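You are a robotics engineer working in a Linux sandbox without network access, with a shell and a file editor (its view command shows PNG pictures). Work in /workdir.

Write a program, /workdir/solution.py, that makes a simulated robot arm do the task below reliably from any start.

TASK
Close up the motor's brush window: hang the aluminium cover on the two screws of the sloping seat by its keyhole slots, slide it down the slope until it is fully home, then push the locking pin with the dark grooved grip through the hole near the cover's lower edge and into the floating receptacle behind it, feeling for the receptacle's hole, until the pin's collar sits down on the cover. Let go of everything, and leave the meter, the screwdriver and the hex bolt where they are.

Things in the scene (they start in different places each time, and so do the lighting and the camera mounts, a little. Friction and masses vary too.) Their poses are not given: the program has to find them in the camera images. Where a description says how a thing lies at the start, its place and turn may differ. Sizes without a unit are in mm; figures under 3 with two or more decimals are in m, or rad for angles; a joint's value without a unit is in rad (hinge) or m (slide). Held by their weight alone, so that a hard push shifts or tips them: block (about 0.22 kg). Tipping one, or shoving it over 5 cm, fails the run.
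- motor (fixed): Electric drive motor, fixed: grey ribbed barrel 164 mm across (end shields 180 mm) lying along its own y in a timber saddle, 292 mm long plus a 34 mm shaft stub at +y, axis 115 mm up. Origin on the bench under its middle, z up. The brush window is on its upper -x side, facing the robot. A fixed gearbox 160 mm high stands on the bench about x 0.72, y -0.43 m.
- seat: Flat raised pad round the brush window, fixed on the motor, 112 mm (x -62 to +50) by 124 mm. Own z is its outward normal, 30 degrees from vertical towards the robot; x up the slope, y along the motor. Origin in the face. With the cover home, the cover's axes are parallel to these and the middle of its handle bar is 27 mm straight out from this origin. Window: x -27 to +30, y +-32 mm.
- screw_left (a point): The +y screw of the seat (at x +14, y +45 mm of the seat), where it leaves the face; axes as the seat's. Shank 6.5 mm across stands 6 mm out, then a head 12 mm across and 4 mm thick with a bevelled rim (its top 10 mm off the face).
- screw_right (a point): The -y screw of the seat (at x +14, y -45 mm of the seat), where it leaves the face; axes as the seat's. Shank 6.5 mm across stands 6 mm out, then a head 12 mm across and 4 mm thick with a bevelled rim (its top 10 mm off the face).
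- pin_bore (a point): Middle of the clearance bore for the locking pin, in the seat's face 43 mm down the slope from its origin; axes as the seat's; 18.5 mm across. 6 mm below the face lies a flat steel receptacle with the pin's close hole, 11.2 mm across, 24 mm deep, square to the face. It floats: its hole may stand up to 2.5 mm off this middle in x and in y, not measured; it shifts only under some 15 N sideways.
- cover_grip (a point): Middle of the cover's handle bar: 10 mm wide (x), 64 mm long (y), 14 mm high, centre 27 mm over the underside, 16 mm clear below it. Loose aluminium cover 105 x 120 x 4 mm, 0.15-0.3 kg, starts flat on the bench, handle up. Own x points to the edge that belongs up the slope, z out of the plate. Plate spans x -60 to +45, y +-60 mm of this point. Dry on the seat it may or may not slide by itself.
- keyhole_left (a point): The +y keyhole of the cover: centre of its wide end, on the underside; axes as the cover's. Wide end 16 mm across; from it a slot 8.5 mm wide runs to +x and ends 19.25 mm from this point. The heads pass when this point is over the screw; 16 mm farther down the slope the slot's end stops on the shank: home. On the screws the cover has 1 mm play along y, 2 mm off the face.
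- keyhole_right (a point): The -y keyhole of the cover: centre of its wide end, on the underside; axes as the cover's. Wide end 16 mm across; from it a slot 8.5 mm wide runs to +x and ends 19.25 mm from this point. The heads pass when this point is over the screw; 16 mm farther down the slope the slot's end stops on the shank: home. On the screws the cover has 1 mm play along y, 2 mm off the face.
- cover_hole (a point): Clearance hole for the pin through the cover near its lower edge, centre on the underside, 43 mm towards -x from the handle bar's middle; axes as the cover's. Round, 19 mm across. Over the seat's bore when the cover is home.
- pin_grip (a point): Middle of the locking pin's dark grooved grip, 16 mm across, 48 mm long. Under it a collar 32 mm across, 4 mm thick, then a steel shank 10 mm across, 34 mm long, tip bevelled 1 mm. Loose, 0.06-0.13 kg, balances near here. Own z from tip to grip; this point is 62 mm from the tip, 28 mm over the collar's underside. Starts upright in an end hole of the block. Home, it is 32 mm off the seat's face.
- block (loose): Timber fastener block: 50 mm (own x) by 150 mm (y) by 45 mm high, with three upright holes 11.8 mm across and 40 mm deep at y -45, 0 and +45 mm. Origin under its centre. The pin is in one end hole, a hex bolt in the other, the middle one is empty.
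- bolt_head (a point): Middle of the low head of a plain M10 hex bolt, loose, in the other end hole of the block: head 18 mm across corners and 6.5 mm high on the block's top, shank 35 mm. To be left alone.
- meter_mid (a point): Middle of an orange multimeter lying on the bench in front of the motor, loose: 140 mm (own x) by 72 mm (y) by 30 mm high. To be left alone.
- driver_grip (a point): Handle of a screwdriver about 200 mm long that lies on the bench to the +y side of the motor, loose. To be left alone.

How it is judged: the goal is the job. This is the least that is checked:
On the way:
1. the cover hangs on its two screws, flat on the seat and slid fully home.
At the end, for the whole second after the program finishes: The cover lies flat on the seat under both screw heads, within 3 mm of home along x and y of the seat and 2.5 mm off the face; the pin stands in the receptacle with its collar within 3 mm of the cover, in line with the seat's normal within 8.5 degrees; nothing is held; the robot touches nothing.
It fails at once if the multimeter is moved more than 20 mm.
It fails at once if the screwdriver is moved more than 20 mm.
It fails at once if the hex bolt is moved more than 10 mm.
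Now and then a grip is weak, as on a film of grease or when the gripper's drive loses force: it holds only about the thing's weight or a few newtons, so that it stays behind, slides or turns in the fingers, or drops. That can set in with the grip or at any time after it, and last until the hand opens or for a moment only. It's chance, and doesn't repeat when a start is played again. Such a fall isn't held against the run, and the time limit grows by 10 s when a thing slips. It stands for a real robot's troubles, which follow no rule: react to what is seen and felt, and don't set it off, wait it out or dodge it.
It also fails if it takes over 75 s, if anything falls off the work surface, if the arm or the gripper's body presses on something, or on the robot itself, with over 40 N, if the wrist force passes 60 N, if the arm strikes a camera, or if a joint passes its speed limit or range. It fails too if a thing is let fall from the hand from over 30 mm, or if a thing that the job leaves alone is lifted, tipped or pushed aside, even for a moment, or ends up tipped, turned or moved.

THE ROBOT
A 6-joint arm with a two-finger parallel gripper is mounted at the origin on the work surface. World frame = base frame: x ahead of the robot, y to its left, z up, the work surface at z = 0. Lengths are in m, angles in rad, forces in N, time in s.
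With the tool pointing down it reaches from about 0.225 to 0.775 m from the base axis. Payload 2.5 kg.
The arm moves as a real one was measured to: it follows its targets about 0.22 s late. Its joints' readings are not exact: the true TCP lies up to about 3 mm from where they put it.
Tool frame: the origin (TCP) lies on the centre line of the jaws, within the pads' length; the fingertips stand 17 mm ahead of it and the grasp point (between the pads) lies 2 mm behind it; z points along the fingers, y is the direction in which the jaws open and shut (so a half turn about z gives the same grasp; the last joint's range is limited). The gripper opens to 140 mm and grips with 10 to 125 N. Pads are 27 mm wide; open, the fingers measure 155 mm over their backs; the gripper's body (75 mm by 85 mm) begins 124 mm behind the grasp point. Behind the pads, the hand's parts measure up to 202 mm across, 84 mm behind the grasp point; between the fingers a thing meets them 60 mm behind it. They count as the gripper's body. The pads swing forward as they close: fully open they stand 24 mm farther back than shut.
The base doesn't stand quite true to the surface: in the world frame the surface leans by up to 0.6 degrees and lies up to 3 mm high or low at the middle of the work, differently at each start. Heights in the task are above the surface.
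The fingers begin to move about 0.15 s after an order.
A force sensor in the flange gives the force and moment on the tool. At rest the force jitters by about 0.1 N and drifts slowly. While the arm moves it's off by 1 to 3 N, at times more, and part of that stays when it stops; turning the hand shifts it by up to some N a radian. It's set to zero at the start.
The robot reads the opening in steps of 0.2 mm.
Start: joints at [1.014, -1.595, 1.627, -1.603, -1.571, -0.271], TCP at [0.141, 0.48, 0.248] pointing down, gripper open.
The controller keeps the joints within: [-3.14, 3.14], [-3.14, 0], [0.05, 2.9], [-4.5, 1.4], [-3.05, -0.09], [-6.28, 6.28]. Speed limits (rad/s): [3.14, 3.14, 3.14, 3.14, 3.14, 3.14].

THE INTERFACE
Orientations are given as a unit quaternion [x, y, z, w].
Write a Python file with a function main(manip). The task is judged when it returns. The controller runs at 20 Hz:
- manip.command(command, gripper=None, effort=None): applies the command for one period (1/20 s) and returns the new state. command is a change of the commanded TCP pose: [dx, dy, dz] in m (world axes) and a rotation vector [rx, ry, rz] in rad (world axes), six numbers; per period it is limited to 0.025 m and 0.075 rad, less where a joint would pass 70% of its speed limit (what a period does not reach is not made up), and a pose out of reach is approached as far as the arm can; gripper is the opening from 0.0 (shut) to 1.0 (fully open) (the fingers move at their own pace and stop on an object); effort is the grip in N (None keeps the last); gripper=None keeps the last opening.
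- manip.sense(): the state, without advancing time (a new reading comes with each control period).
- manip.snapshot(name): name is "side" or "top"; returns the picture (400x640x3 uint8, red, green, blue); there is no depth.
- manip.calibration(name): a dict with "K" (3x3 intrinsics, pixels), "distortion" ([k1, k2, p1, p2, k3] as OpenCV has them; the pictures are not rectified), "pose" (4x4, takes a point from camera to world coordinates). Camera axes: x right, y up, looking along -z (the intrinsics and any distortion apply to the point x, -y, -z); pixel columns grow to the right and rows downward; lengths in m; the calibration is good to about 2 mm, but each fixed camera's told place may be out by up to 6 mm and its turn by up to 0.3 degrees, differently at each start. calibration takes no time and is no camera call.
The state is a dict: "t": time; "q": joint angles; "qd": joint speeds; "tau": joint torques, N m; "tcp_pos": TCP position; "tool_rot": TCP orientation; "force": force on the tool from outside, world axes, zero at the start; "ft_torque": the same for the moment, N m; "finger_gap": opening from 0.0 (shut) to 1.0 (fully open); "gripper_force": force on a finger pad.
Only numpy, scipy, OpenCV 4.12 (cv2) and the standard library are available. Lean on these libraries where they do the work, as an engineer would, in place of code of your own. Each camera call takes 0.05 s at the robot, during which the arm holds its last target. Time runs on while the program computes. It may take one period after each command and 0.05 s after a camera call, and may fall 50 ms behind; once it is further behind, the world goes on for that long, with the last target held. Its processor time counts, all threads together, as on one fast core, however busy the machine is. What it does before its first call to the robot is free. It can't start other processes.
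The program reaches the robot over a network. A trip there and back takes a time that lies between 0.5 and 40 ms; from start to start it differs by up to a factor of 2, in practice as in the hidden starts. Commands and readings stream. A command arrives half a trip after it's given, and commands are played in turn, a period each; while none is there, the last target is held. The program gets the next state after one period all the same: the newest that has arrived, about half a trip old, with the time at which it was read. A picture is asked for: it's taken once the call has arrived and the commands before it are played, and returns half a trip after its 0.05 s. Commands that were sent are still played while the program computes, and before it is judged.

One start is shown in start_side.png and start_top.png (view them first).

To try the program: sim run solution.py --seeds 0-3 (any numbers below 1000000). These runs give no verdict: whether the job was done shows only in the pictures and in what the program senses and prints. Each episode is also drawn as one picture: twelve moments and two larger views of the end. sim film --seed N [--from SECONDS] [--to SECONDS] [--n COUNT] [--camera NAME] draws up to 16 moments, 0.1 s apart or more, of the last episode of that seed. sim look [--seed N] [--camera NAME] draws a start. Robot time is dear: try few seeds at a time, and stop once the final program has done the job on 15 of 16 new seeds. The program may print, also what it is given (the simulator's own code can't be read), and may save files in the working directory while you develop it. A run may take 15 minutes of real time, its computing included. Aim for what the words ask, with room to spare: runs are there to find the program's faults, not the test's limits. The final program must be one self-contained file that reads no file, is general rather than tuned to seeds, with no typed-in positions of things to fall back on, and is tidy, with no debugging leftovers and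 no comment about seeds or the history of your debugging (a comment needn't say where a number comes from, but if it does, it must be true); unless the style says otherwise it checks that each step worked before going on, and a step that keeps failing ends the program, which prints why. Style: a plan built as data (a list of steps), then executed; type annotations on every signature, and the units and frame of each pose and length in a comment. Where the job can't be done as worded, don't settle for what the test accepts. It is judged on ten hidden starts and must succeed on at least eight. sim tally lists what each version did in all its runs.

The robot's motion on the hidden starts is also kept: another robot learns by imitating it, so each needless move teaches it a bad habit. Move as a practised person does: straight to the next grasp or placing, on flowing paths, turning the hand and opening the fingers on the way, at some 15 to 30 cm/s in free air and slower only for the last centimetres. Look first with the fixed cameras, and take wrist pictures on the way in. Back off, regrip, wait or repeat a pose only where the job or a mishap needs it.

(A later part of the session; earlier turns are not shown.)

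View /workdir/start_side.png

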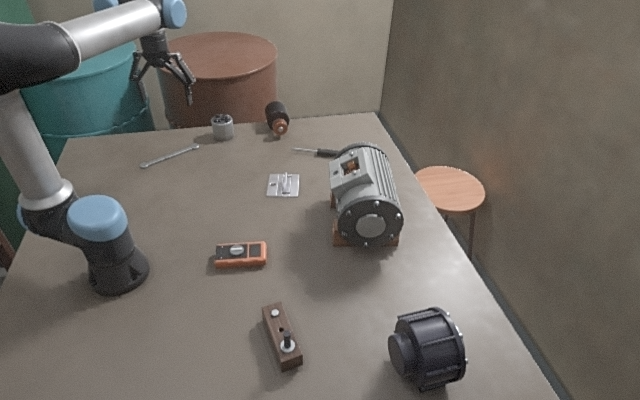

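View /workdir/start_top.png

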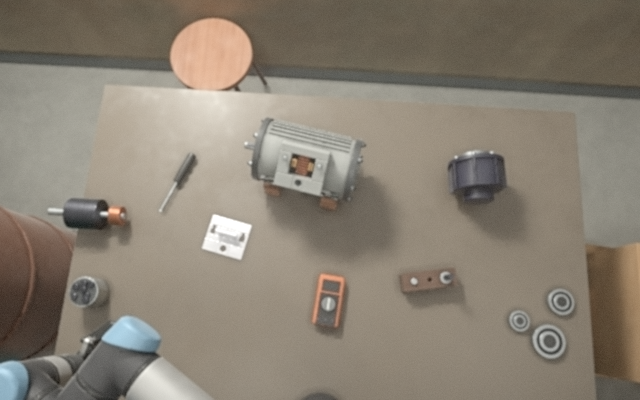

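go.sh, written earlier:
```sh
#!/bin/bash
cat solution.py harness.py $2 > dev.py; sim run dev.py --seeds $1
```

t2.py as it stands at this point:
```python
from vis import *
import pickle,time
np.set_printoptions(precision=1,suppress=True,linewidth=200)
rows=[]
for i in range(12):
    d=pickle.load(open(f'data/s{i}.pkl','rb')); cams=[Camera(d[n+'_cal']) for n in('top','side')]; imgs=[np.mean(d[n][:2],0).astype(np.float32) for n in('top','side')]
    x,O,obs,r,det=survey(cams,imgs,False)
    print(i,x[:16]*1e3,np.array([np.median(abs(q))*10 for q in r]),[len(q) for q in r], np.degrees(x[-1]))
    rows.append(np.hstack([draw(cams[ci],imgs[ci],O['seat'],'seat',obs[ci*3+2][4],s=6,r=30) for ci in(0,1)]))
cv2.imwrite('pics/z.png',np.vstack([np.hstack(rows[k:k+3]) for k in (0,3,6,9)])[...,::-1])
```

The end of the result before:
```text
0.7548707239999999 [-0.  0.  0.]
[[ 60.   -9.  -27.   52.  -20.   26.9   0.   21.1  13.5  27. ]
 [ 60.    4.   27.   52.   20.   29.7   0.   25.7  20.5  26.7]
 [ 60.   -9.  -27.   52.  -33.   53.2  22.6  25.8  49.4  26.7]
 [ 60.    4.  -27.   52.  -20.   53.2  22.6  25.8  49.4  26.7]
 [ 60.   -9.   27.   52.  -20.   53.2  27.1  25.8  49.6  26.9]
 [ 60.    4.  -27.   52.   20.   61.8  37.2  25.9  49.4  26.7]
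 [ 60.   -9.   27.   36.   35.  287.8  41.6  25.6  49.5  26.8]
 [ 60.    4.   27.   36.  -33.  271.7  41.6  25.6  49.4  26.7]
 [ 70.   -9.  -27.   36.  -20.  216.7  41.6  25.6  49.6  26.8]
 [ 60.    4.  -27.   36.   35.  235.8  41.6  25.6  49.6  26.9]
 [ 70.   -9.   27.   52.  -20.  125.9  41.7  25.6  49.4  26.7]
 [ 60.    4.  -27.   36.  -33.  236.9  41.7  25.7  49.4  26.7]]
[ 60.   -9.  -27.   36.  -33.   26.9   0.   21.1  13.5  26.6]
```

```bash
cd /workdir; sim run solution.py --seeds 100-107
```

```text
seed 100: ran (22.34 s, 0.54 s of it while the program computed)
  peaks (forces smoothed over 0.04 s; joint_speed as a share of its limit): {'wrist_N': 26.69, 'joint_speed': 0.44}
  printed:
    carry_cover: the grip on the cover is weak
    Done: the cover is home and the pin is in.
seed 101: ran (22.47 s, 0.62 s of it while the program computed)
  peaks (forces smoothed over 0.04 s; joint_speed as a share of its limit): {'wrist_N': 18.04, 'joint_speed': 0.3}
  printed:
    Done: the cover is home and the pin is in.
seed 102: ran (32.67 s, 0.62 s of it while the program computed)
  peaks (forces smoothed over 0.04 s; joint_speed as a share of its limit): {'wrist_N': 28.85, 'joint_speed': 0.33}
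  printed:
    carry_pin: the grip on the pin is weak
    Done: the cover is home and the pin is in.
seed 103: ran (22.52 s, 0.53 s of it while the program computed)
  peaks (forces smoothed over 0.04 s; joint_speed as a share of its limit): {'wrist_N': 22.06, 'joint_speed': 0.32}
  printed:
    Done: the cover is home and the pin is in.
seed 104: ran (21.52 s, 0.67 s of it while the program computed)
  peaks (forces smoothed over 0.04 s; joint_speed as a share of its limit): {'wrist_N': 17.69, 'joint_speed': 0.24}
  printed:
    Done: the cover is home and the pin is in.
seed 105: ran (25.21 s, 0.62 s of it while the program computed)
  peaks (forces smoothed over 0.04 s; joint_speed as a share of its limit): {'wrist_N': 24.37, 'joint_speed': 0.34}
  printed:
    carry_cover: the grip on the cover is weak
    Done: the cover is home and the pin is in.
seed 106: ran (20.71 s, 0.66 s of it while the program computed)
  peaks (forces smoothed over 0.04 s; joint_speed as a share of its limit): {'wrist_N': 30.37, 'joint_speed': 0.27}
  printed:
    Done: the cover is home and the pin is in.
seed 107: ran (25.12 s, 0.68 s of it while the program computed)
  peaks (forces smoothed over 0.04 s; joint_speed as a share of its limit): {'wrist_N': 19.75, 'joint_speed': 0.45}
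  printed:
    Done: the cover is home and the pin is in.
seed 100 drawn, picture: /workdir/pics/film_44_100.png
seed 101 drawn, picture: /workdir/pics/film_44_101.png
seed 102 drawn, picture: /workdir/pics/film_44_102.png
seed 103 drawn, picture: /workdir/pics/film_44_103.png
seed 104 drawn, picture: /workdir/pics/film_44_104.png
seed 105 drawn, picture: /workdir/pics/film_44_105.png
seed 106 drawn, picture: /workdir/pics/film_44_106.png
seed 107 drawn, picture: /workdir/pics/film_44_107.png
8 run
```

```bash
cd /workdir; cat > ends.py <<'E'
import cv2,sys,glob,numpy as np
o=[]
for f in sorted(glob.glob(sys.argv[1])):
    im=cv2.imread(f); 
    t=im[750:1050,130:480]; s=im[830:1050,880:1060]
    o.append(np.hstack([cv2.resize(t,(583,500),interpolation=cv2.INTER_CUBIC),cv2.resize(s,(409,500),interpolation=cv2.INTER_CUBIC)]))
    cv2.putText(o[-1],f[-7:-4],(5,25),0,.8,(0,255,255),2)
o+=[o[0]*0]*(len(o)%2)
cv2.imwrite('pics/z.png',np.vstack([np.hstack(o[i:i+2]) for i in range(0,len(o),2)]))
E
python3 ends.py 'pics/film_44_*'; sim tally | tail -3; sim film --seed 102 --from 12 --to 31 --n 16 --camera side
```

View /workdir/pics/z.png

View /workdir/pics/film_44_102.png

```text
version 12, dev.py: 1 runs, on seeds 18; peak wrist force 18 N, highest fall 0 mm, largest shift of a thing to be left alone 0 mm
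version 13, dev.py: 1 runs, on seeds 12; peak wrist force 28 N, highest fall 111 mm, largest shift of a thing to be left alone 0 mm
version 14, solution.py as it stands: 8 runs, on seeds 100-107; peak wrist force 30 N, highest fall 0 mm, largest shift of a thing to be left alone 4 mm
picture: /workdir/pics/part_1_102.png
```

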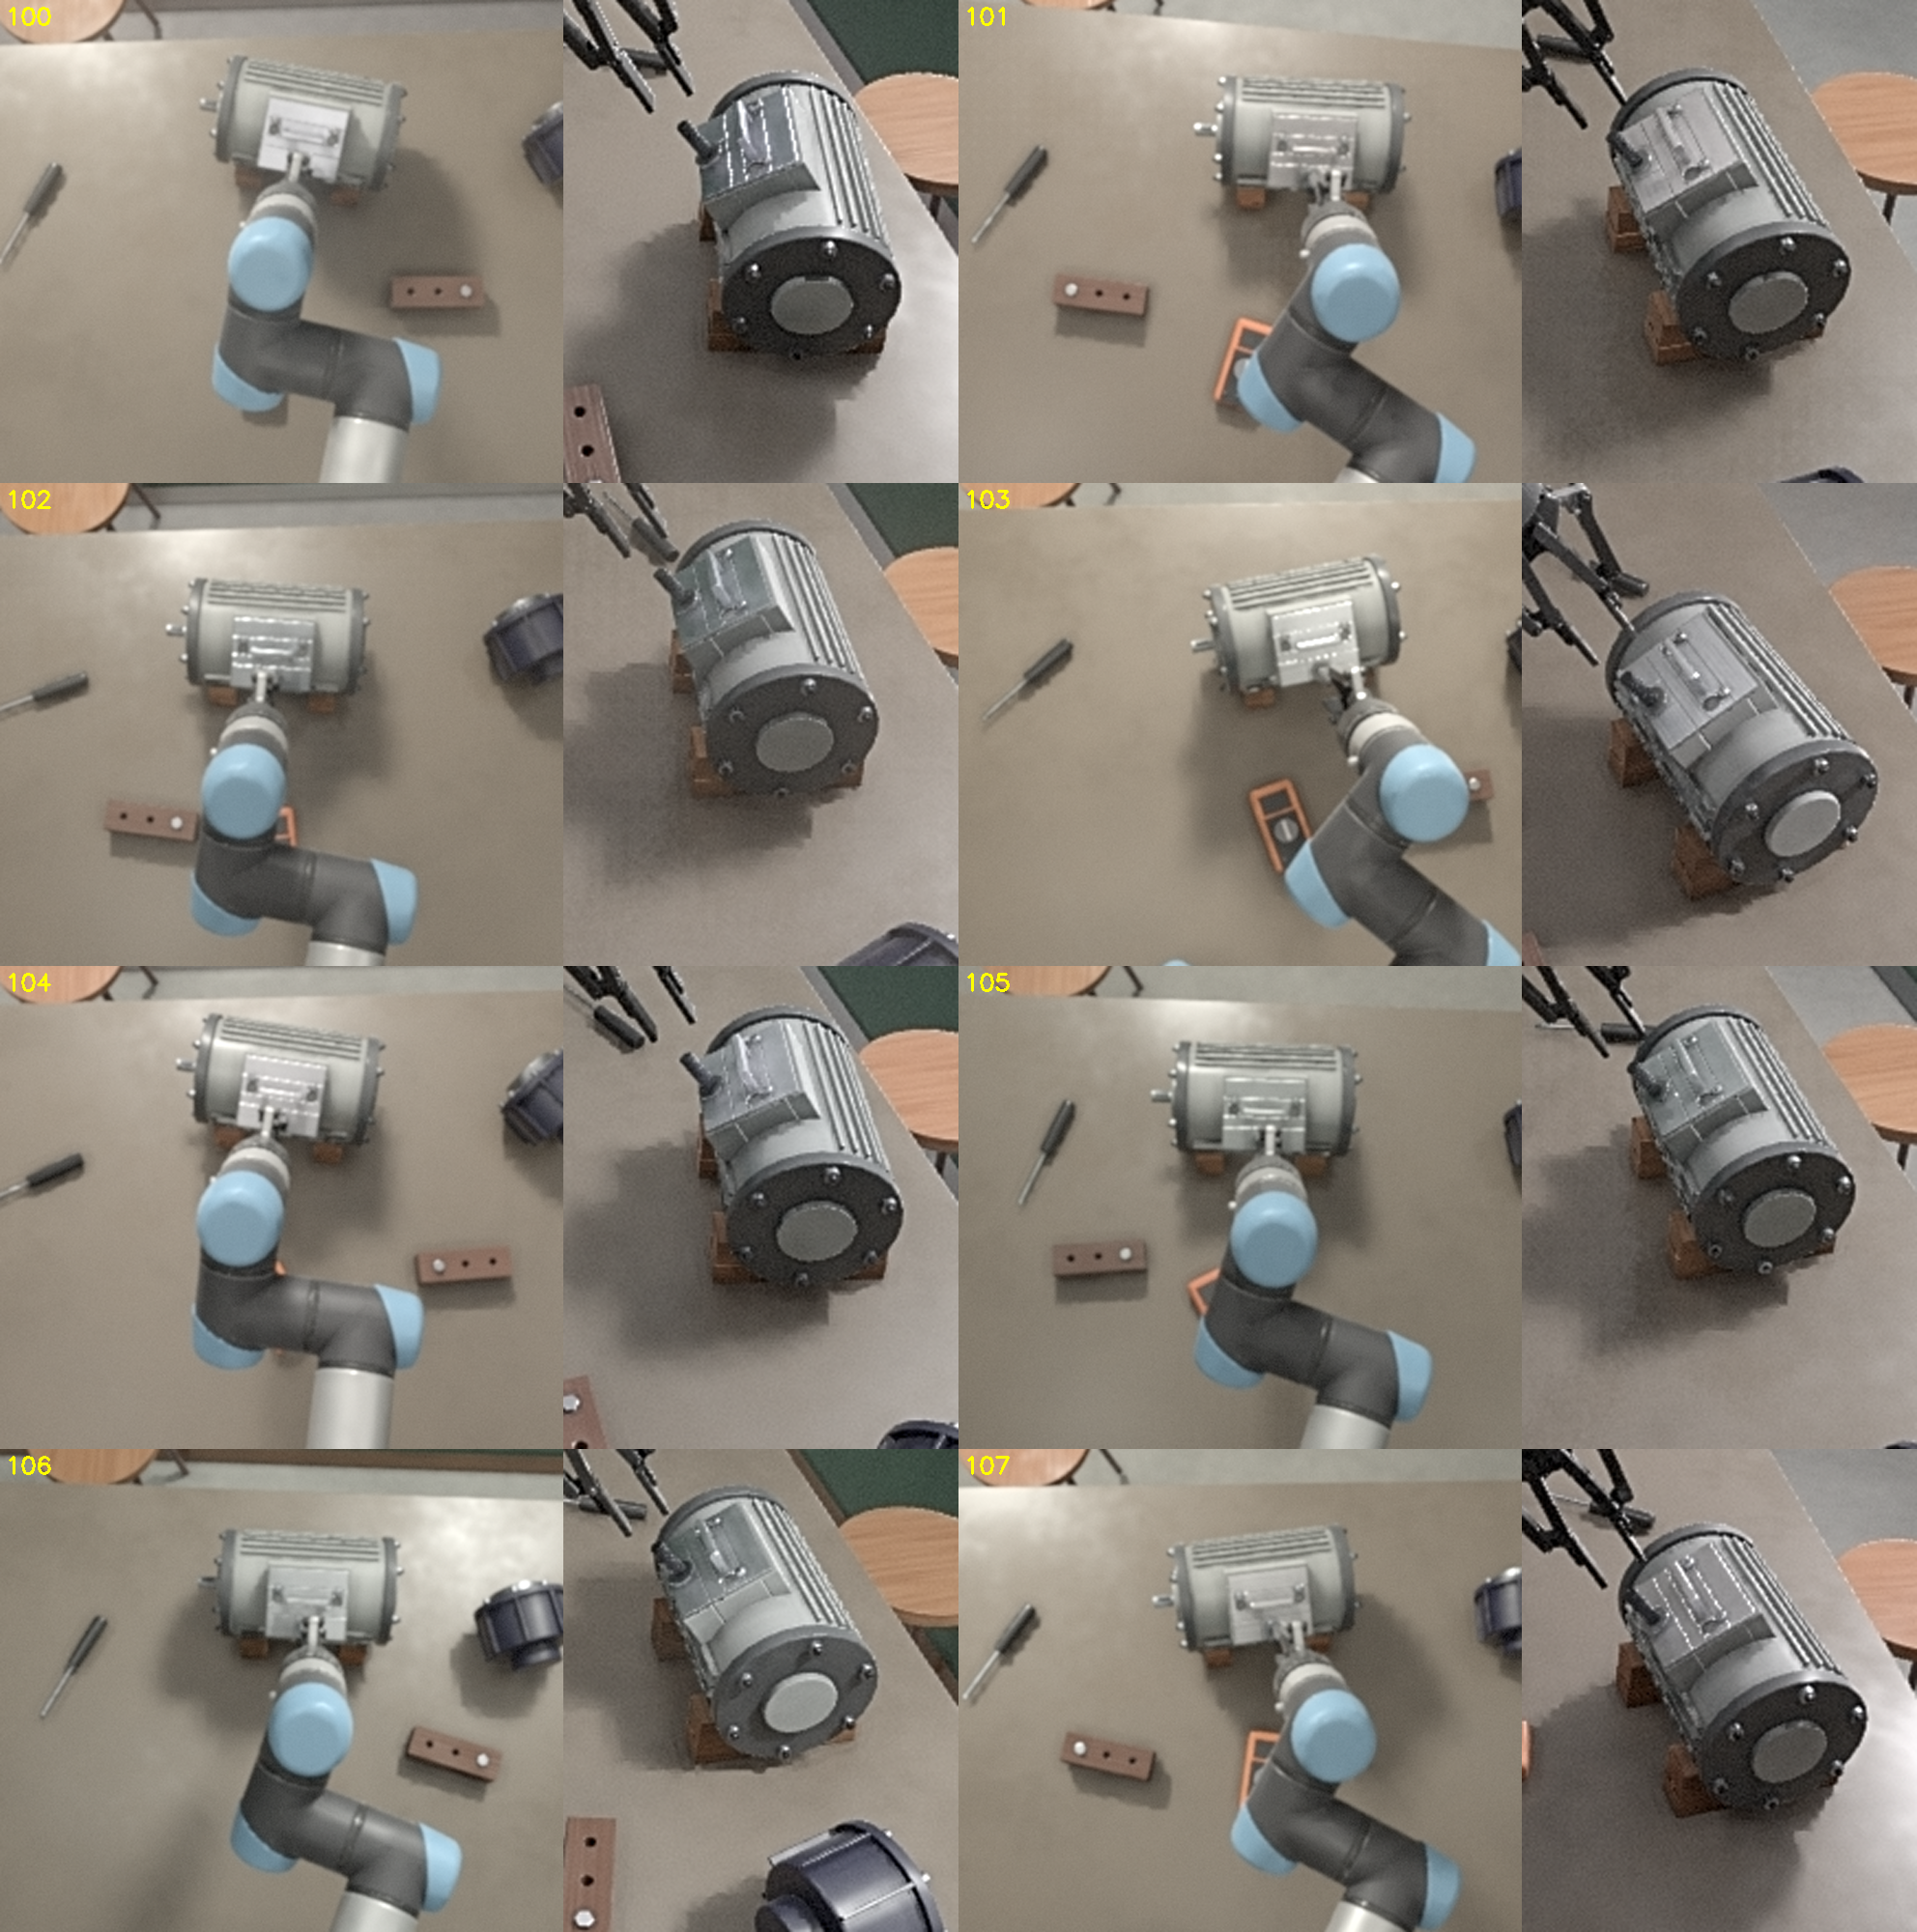

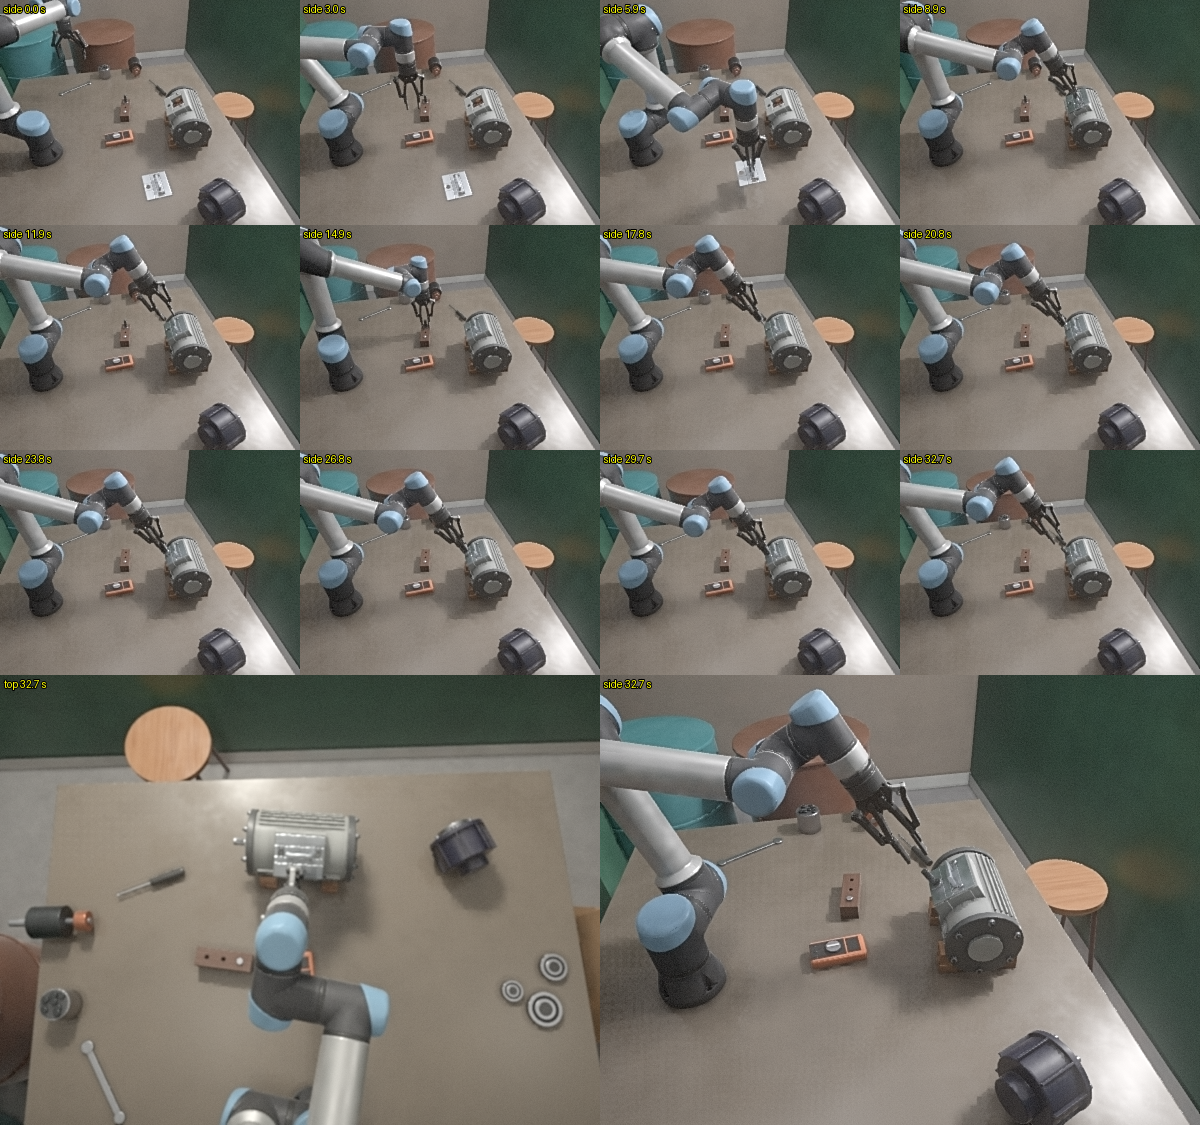

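```bash
cd /workdir; sim run solution.py --seeds 108-115 | grep -v drawn; sim tally | tail -1; python3 ends.py "$(ls pics/film_*_108.png | sed 's/108.png//')*"
```

View /workdir/pics/z.png

```text
seed 108: ran (22.29 s, 0.67 s of it while the program computed)
  peaks (forces smoothed over 0.04 s; joint_speed as a share of its limit): {'wrist_N': 24.02, 'joint_speed': 0.43}
  printed:
    Done: the cover is home and the pin is in.
seed 109: ran (22.74 s, 0.65 s of it while the program computed)
  peaks (forces smoothed over 0.04 s; joint_speed as a share of its limit): {'wrist_N': 19.12, 'joint_speed': 0.28}
  printed:
    Done: the cover is home and the pin is in.
seed 110: ran (21.72 s, 0.64 s of it while the program computed)
  peaks (forces smoothed over 0.04 s; joint_speed as a share of its limit): {'wrist_N': 32.72, 'joint_speed': 0.42}
  printed:
    carry_cover: the grip on the cover is weak
    Done: the cover is home and the pin is in.
seed 111: ran (25.27 s, 0.62 s of it while the program computed)
  peaks (forces smoothed over 0.04 s; joint_speed as a share of its limit): {'wrist_N': 19.79, 'joint_speed': 0.39}
  printed:
    Done: the cover is home and the pin is in.
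seed 112: ran (22.47 s, 0.7 s of it while the program computed)
  peaks (forces smoothed over 0.04 s; joint_speed as a share of its limit): {'wrist_N': 28.1, 'joint_speed': 0.29}
  printed:
    Done: the cover is home and the pin is in.
seed 113: ran (23.15 s, 0.68 s of it while the program computed)
  peaks (forces smoothed over 0.04 s; joint_speed as a share of its limit): {'wrist_N': 30.68, 'joint_speed': 0.32}
  printed:
    Done: the cover is home and the pin is in.
seed 114: ran (23.1 s, 0.67 s of it while the program computed)
  peaks (forces smoothed over 0.04 s; joint_speed as a share of its limit): {'wrist_N': 21.85, 'joint_speed': 0.31}
  printed:
    Done: the cover is home and the pin is in.
seed 115: ran (23.62 s, 0.69 s of it while the program computed)
  peaks (forces smoothed over 0.04 s; joint_speed as a share of its limit): {'wrist_N': 25.42, 'joint_speed': 0.33}
  printed:
    Done: the cover is home and the pin is in.
8 run
version 14, solution.py as it stands: 16 runs, on seeds 100-115; peak wrist force 33 N, highest fall 0 mm, largest shift of a thing to be left alone 4 mm
```

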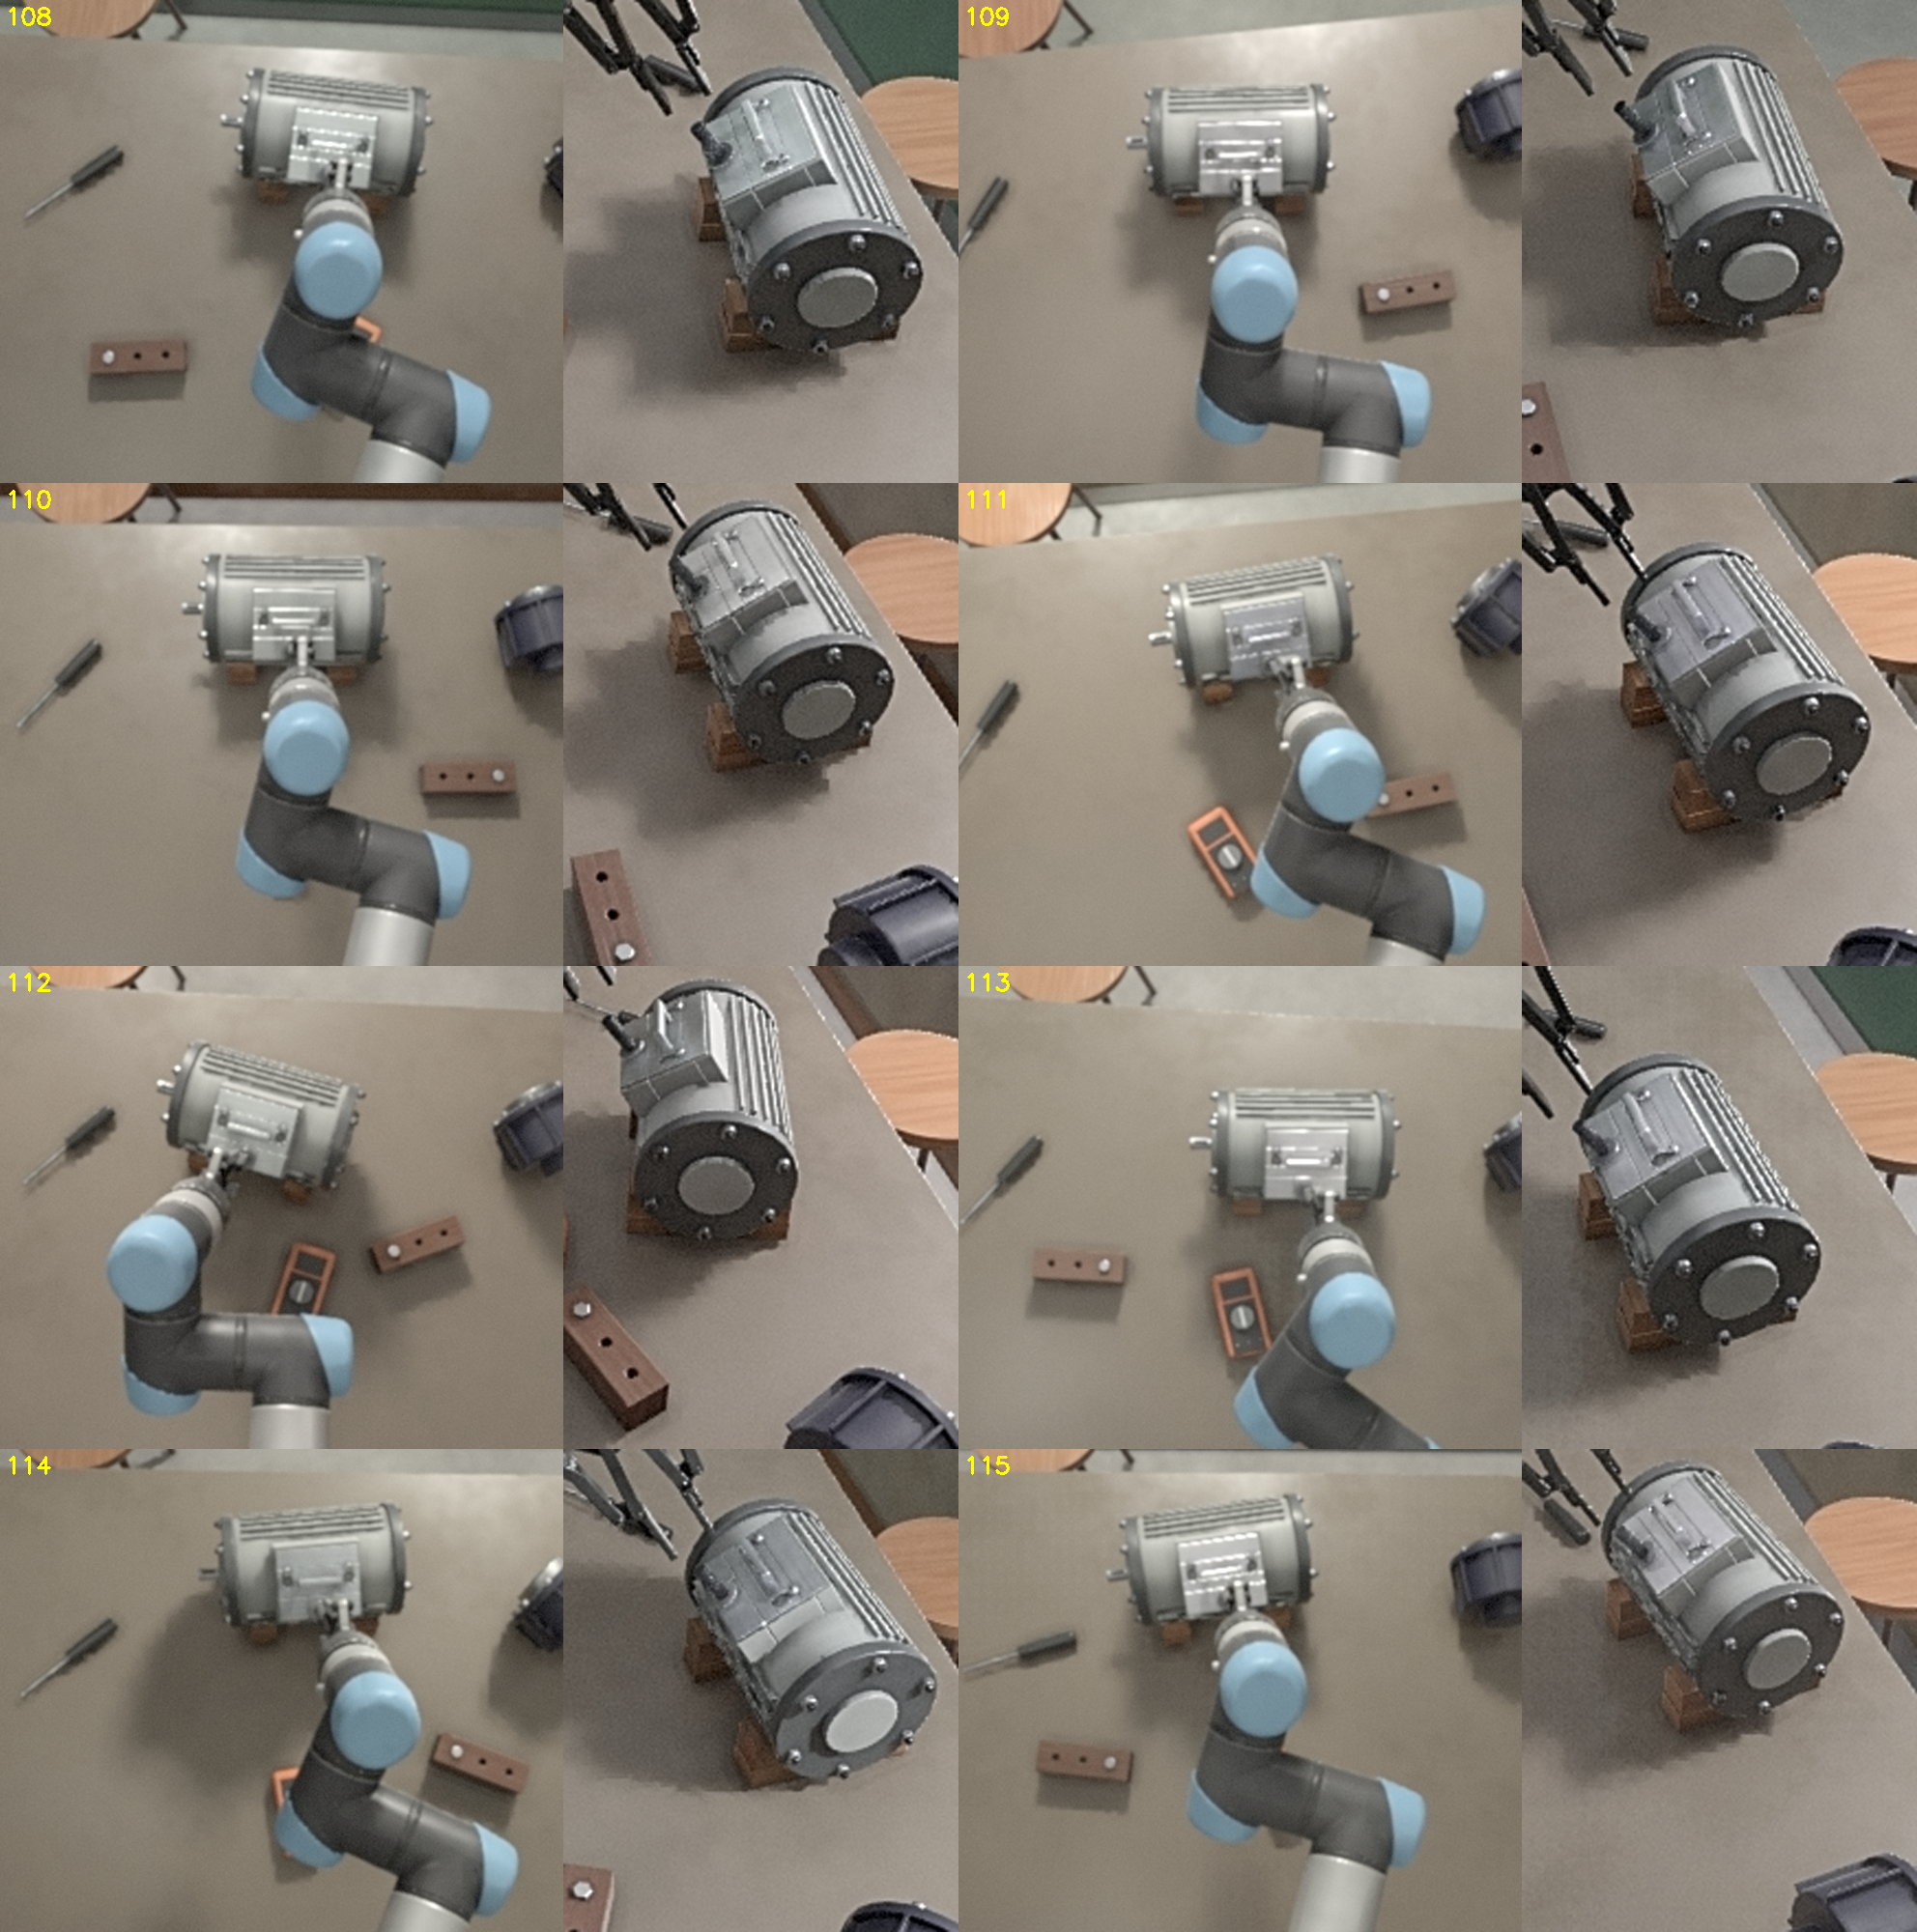

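```bash
cd /workdir; python3 - <<'E'
import ast,re
s=open('solution.py').read(); t=ast.parse(s)
for f in ast.walk(t):
    if isinstance(f,ast.FunctionDef) and (f.returns is None or any(a.annotation is None and a.arg!='self' for a in f.args.args)): print('unannotated',f.name)
names=[n.name for n in t.body if isinstance(n,(ast.FunctionDef,ast.ClassDef))]+[x.id for n in t.body if isinstance(n,ast.Assign) for x in n.targets]
print('unused',[n for n in names if len(re.findall(r'\b'+n+r'\b',s))<2], len(s.splitlines()),'lines')
E
grep -nE "seed|open\(|print\(|^import|^from" solution.py; mkdir -p dev; mv dev.py exp1*.py grab.py h?.py harness.py drop.py weak.py lib.py show.py t?.py v*.py ends.py go.sh data old runs dev/; ls; sim tally | tail -1
```

```text
unused ['main'] 1098 lines
6:from __future__ import annotations
8:from collections import deque
9:from dataclasses import dataclass, field
10:from typing import Any, Callable, Sequence
12:import cv2
13:import numpy as np
14:from scipy.interpolate import BPoly
15:from scipy.ndimage import gaussian_filter1d, map_coordinates
16:from scipy.optimize import least_squares
17:from scipy.spatial.transform import Rotation
1089:            print(f"{step.action.__name__}: {why}")
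1091:                print(f"Giving up: {step.action.__name__} keeps failing.")
1093:    print("Done: the cover is home and the pin is in.")
dev
pics
solution.py
start_side.png
start_top.png
version 14, solution.py as it stands: 16 runs, on seeds 100-115; peak wrist force 33 N, highest fall 0 mm, largest shift of a thing to be left alone 4 mm
```

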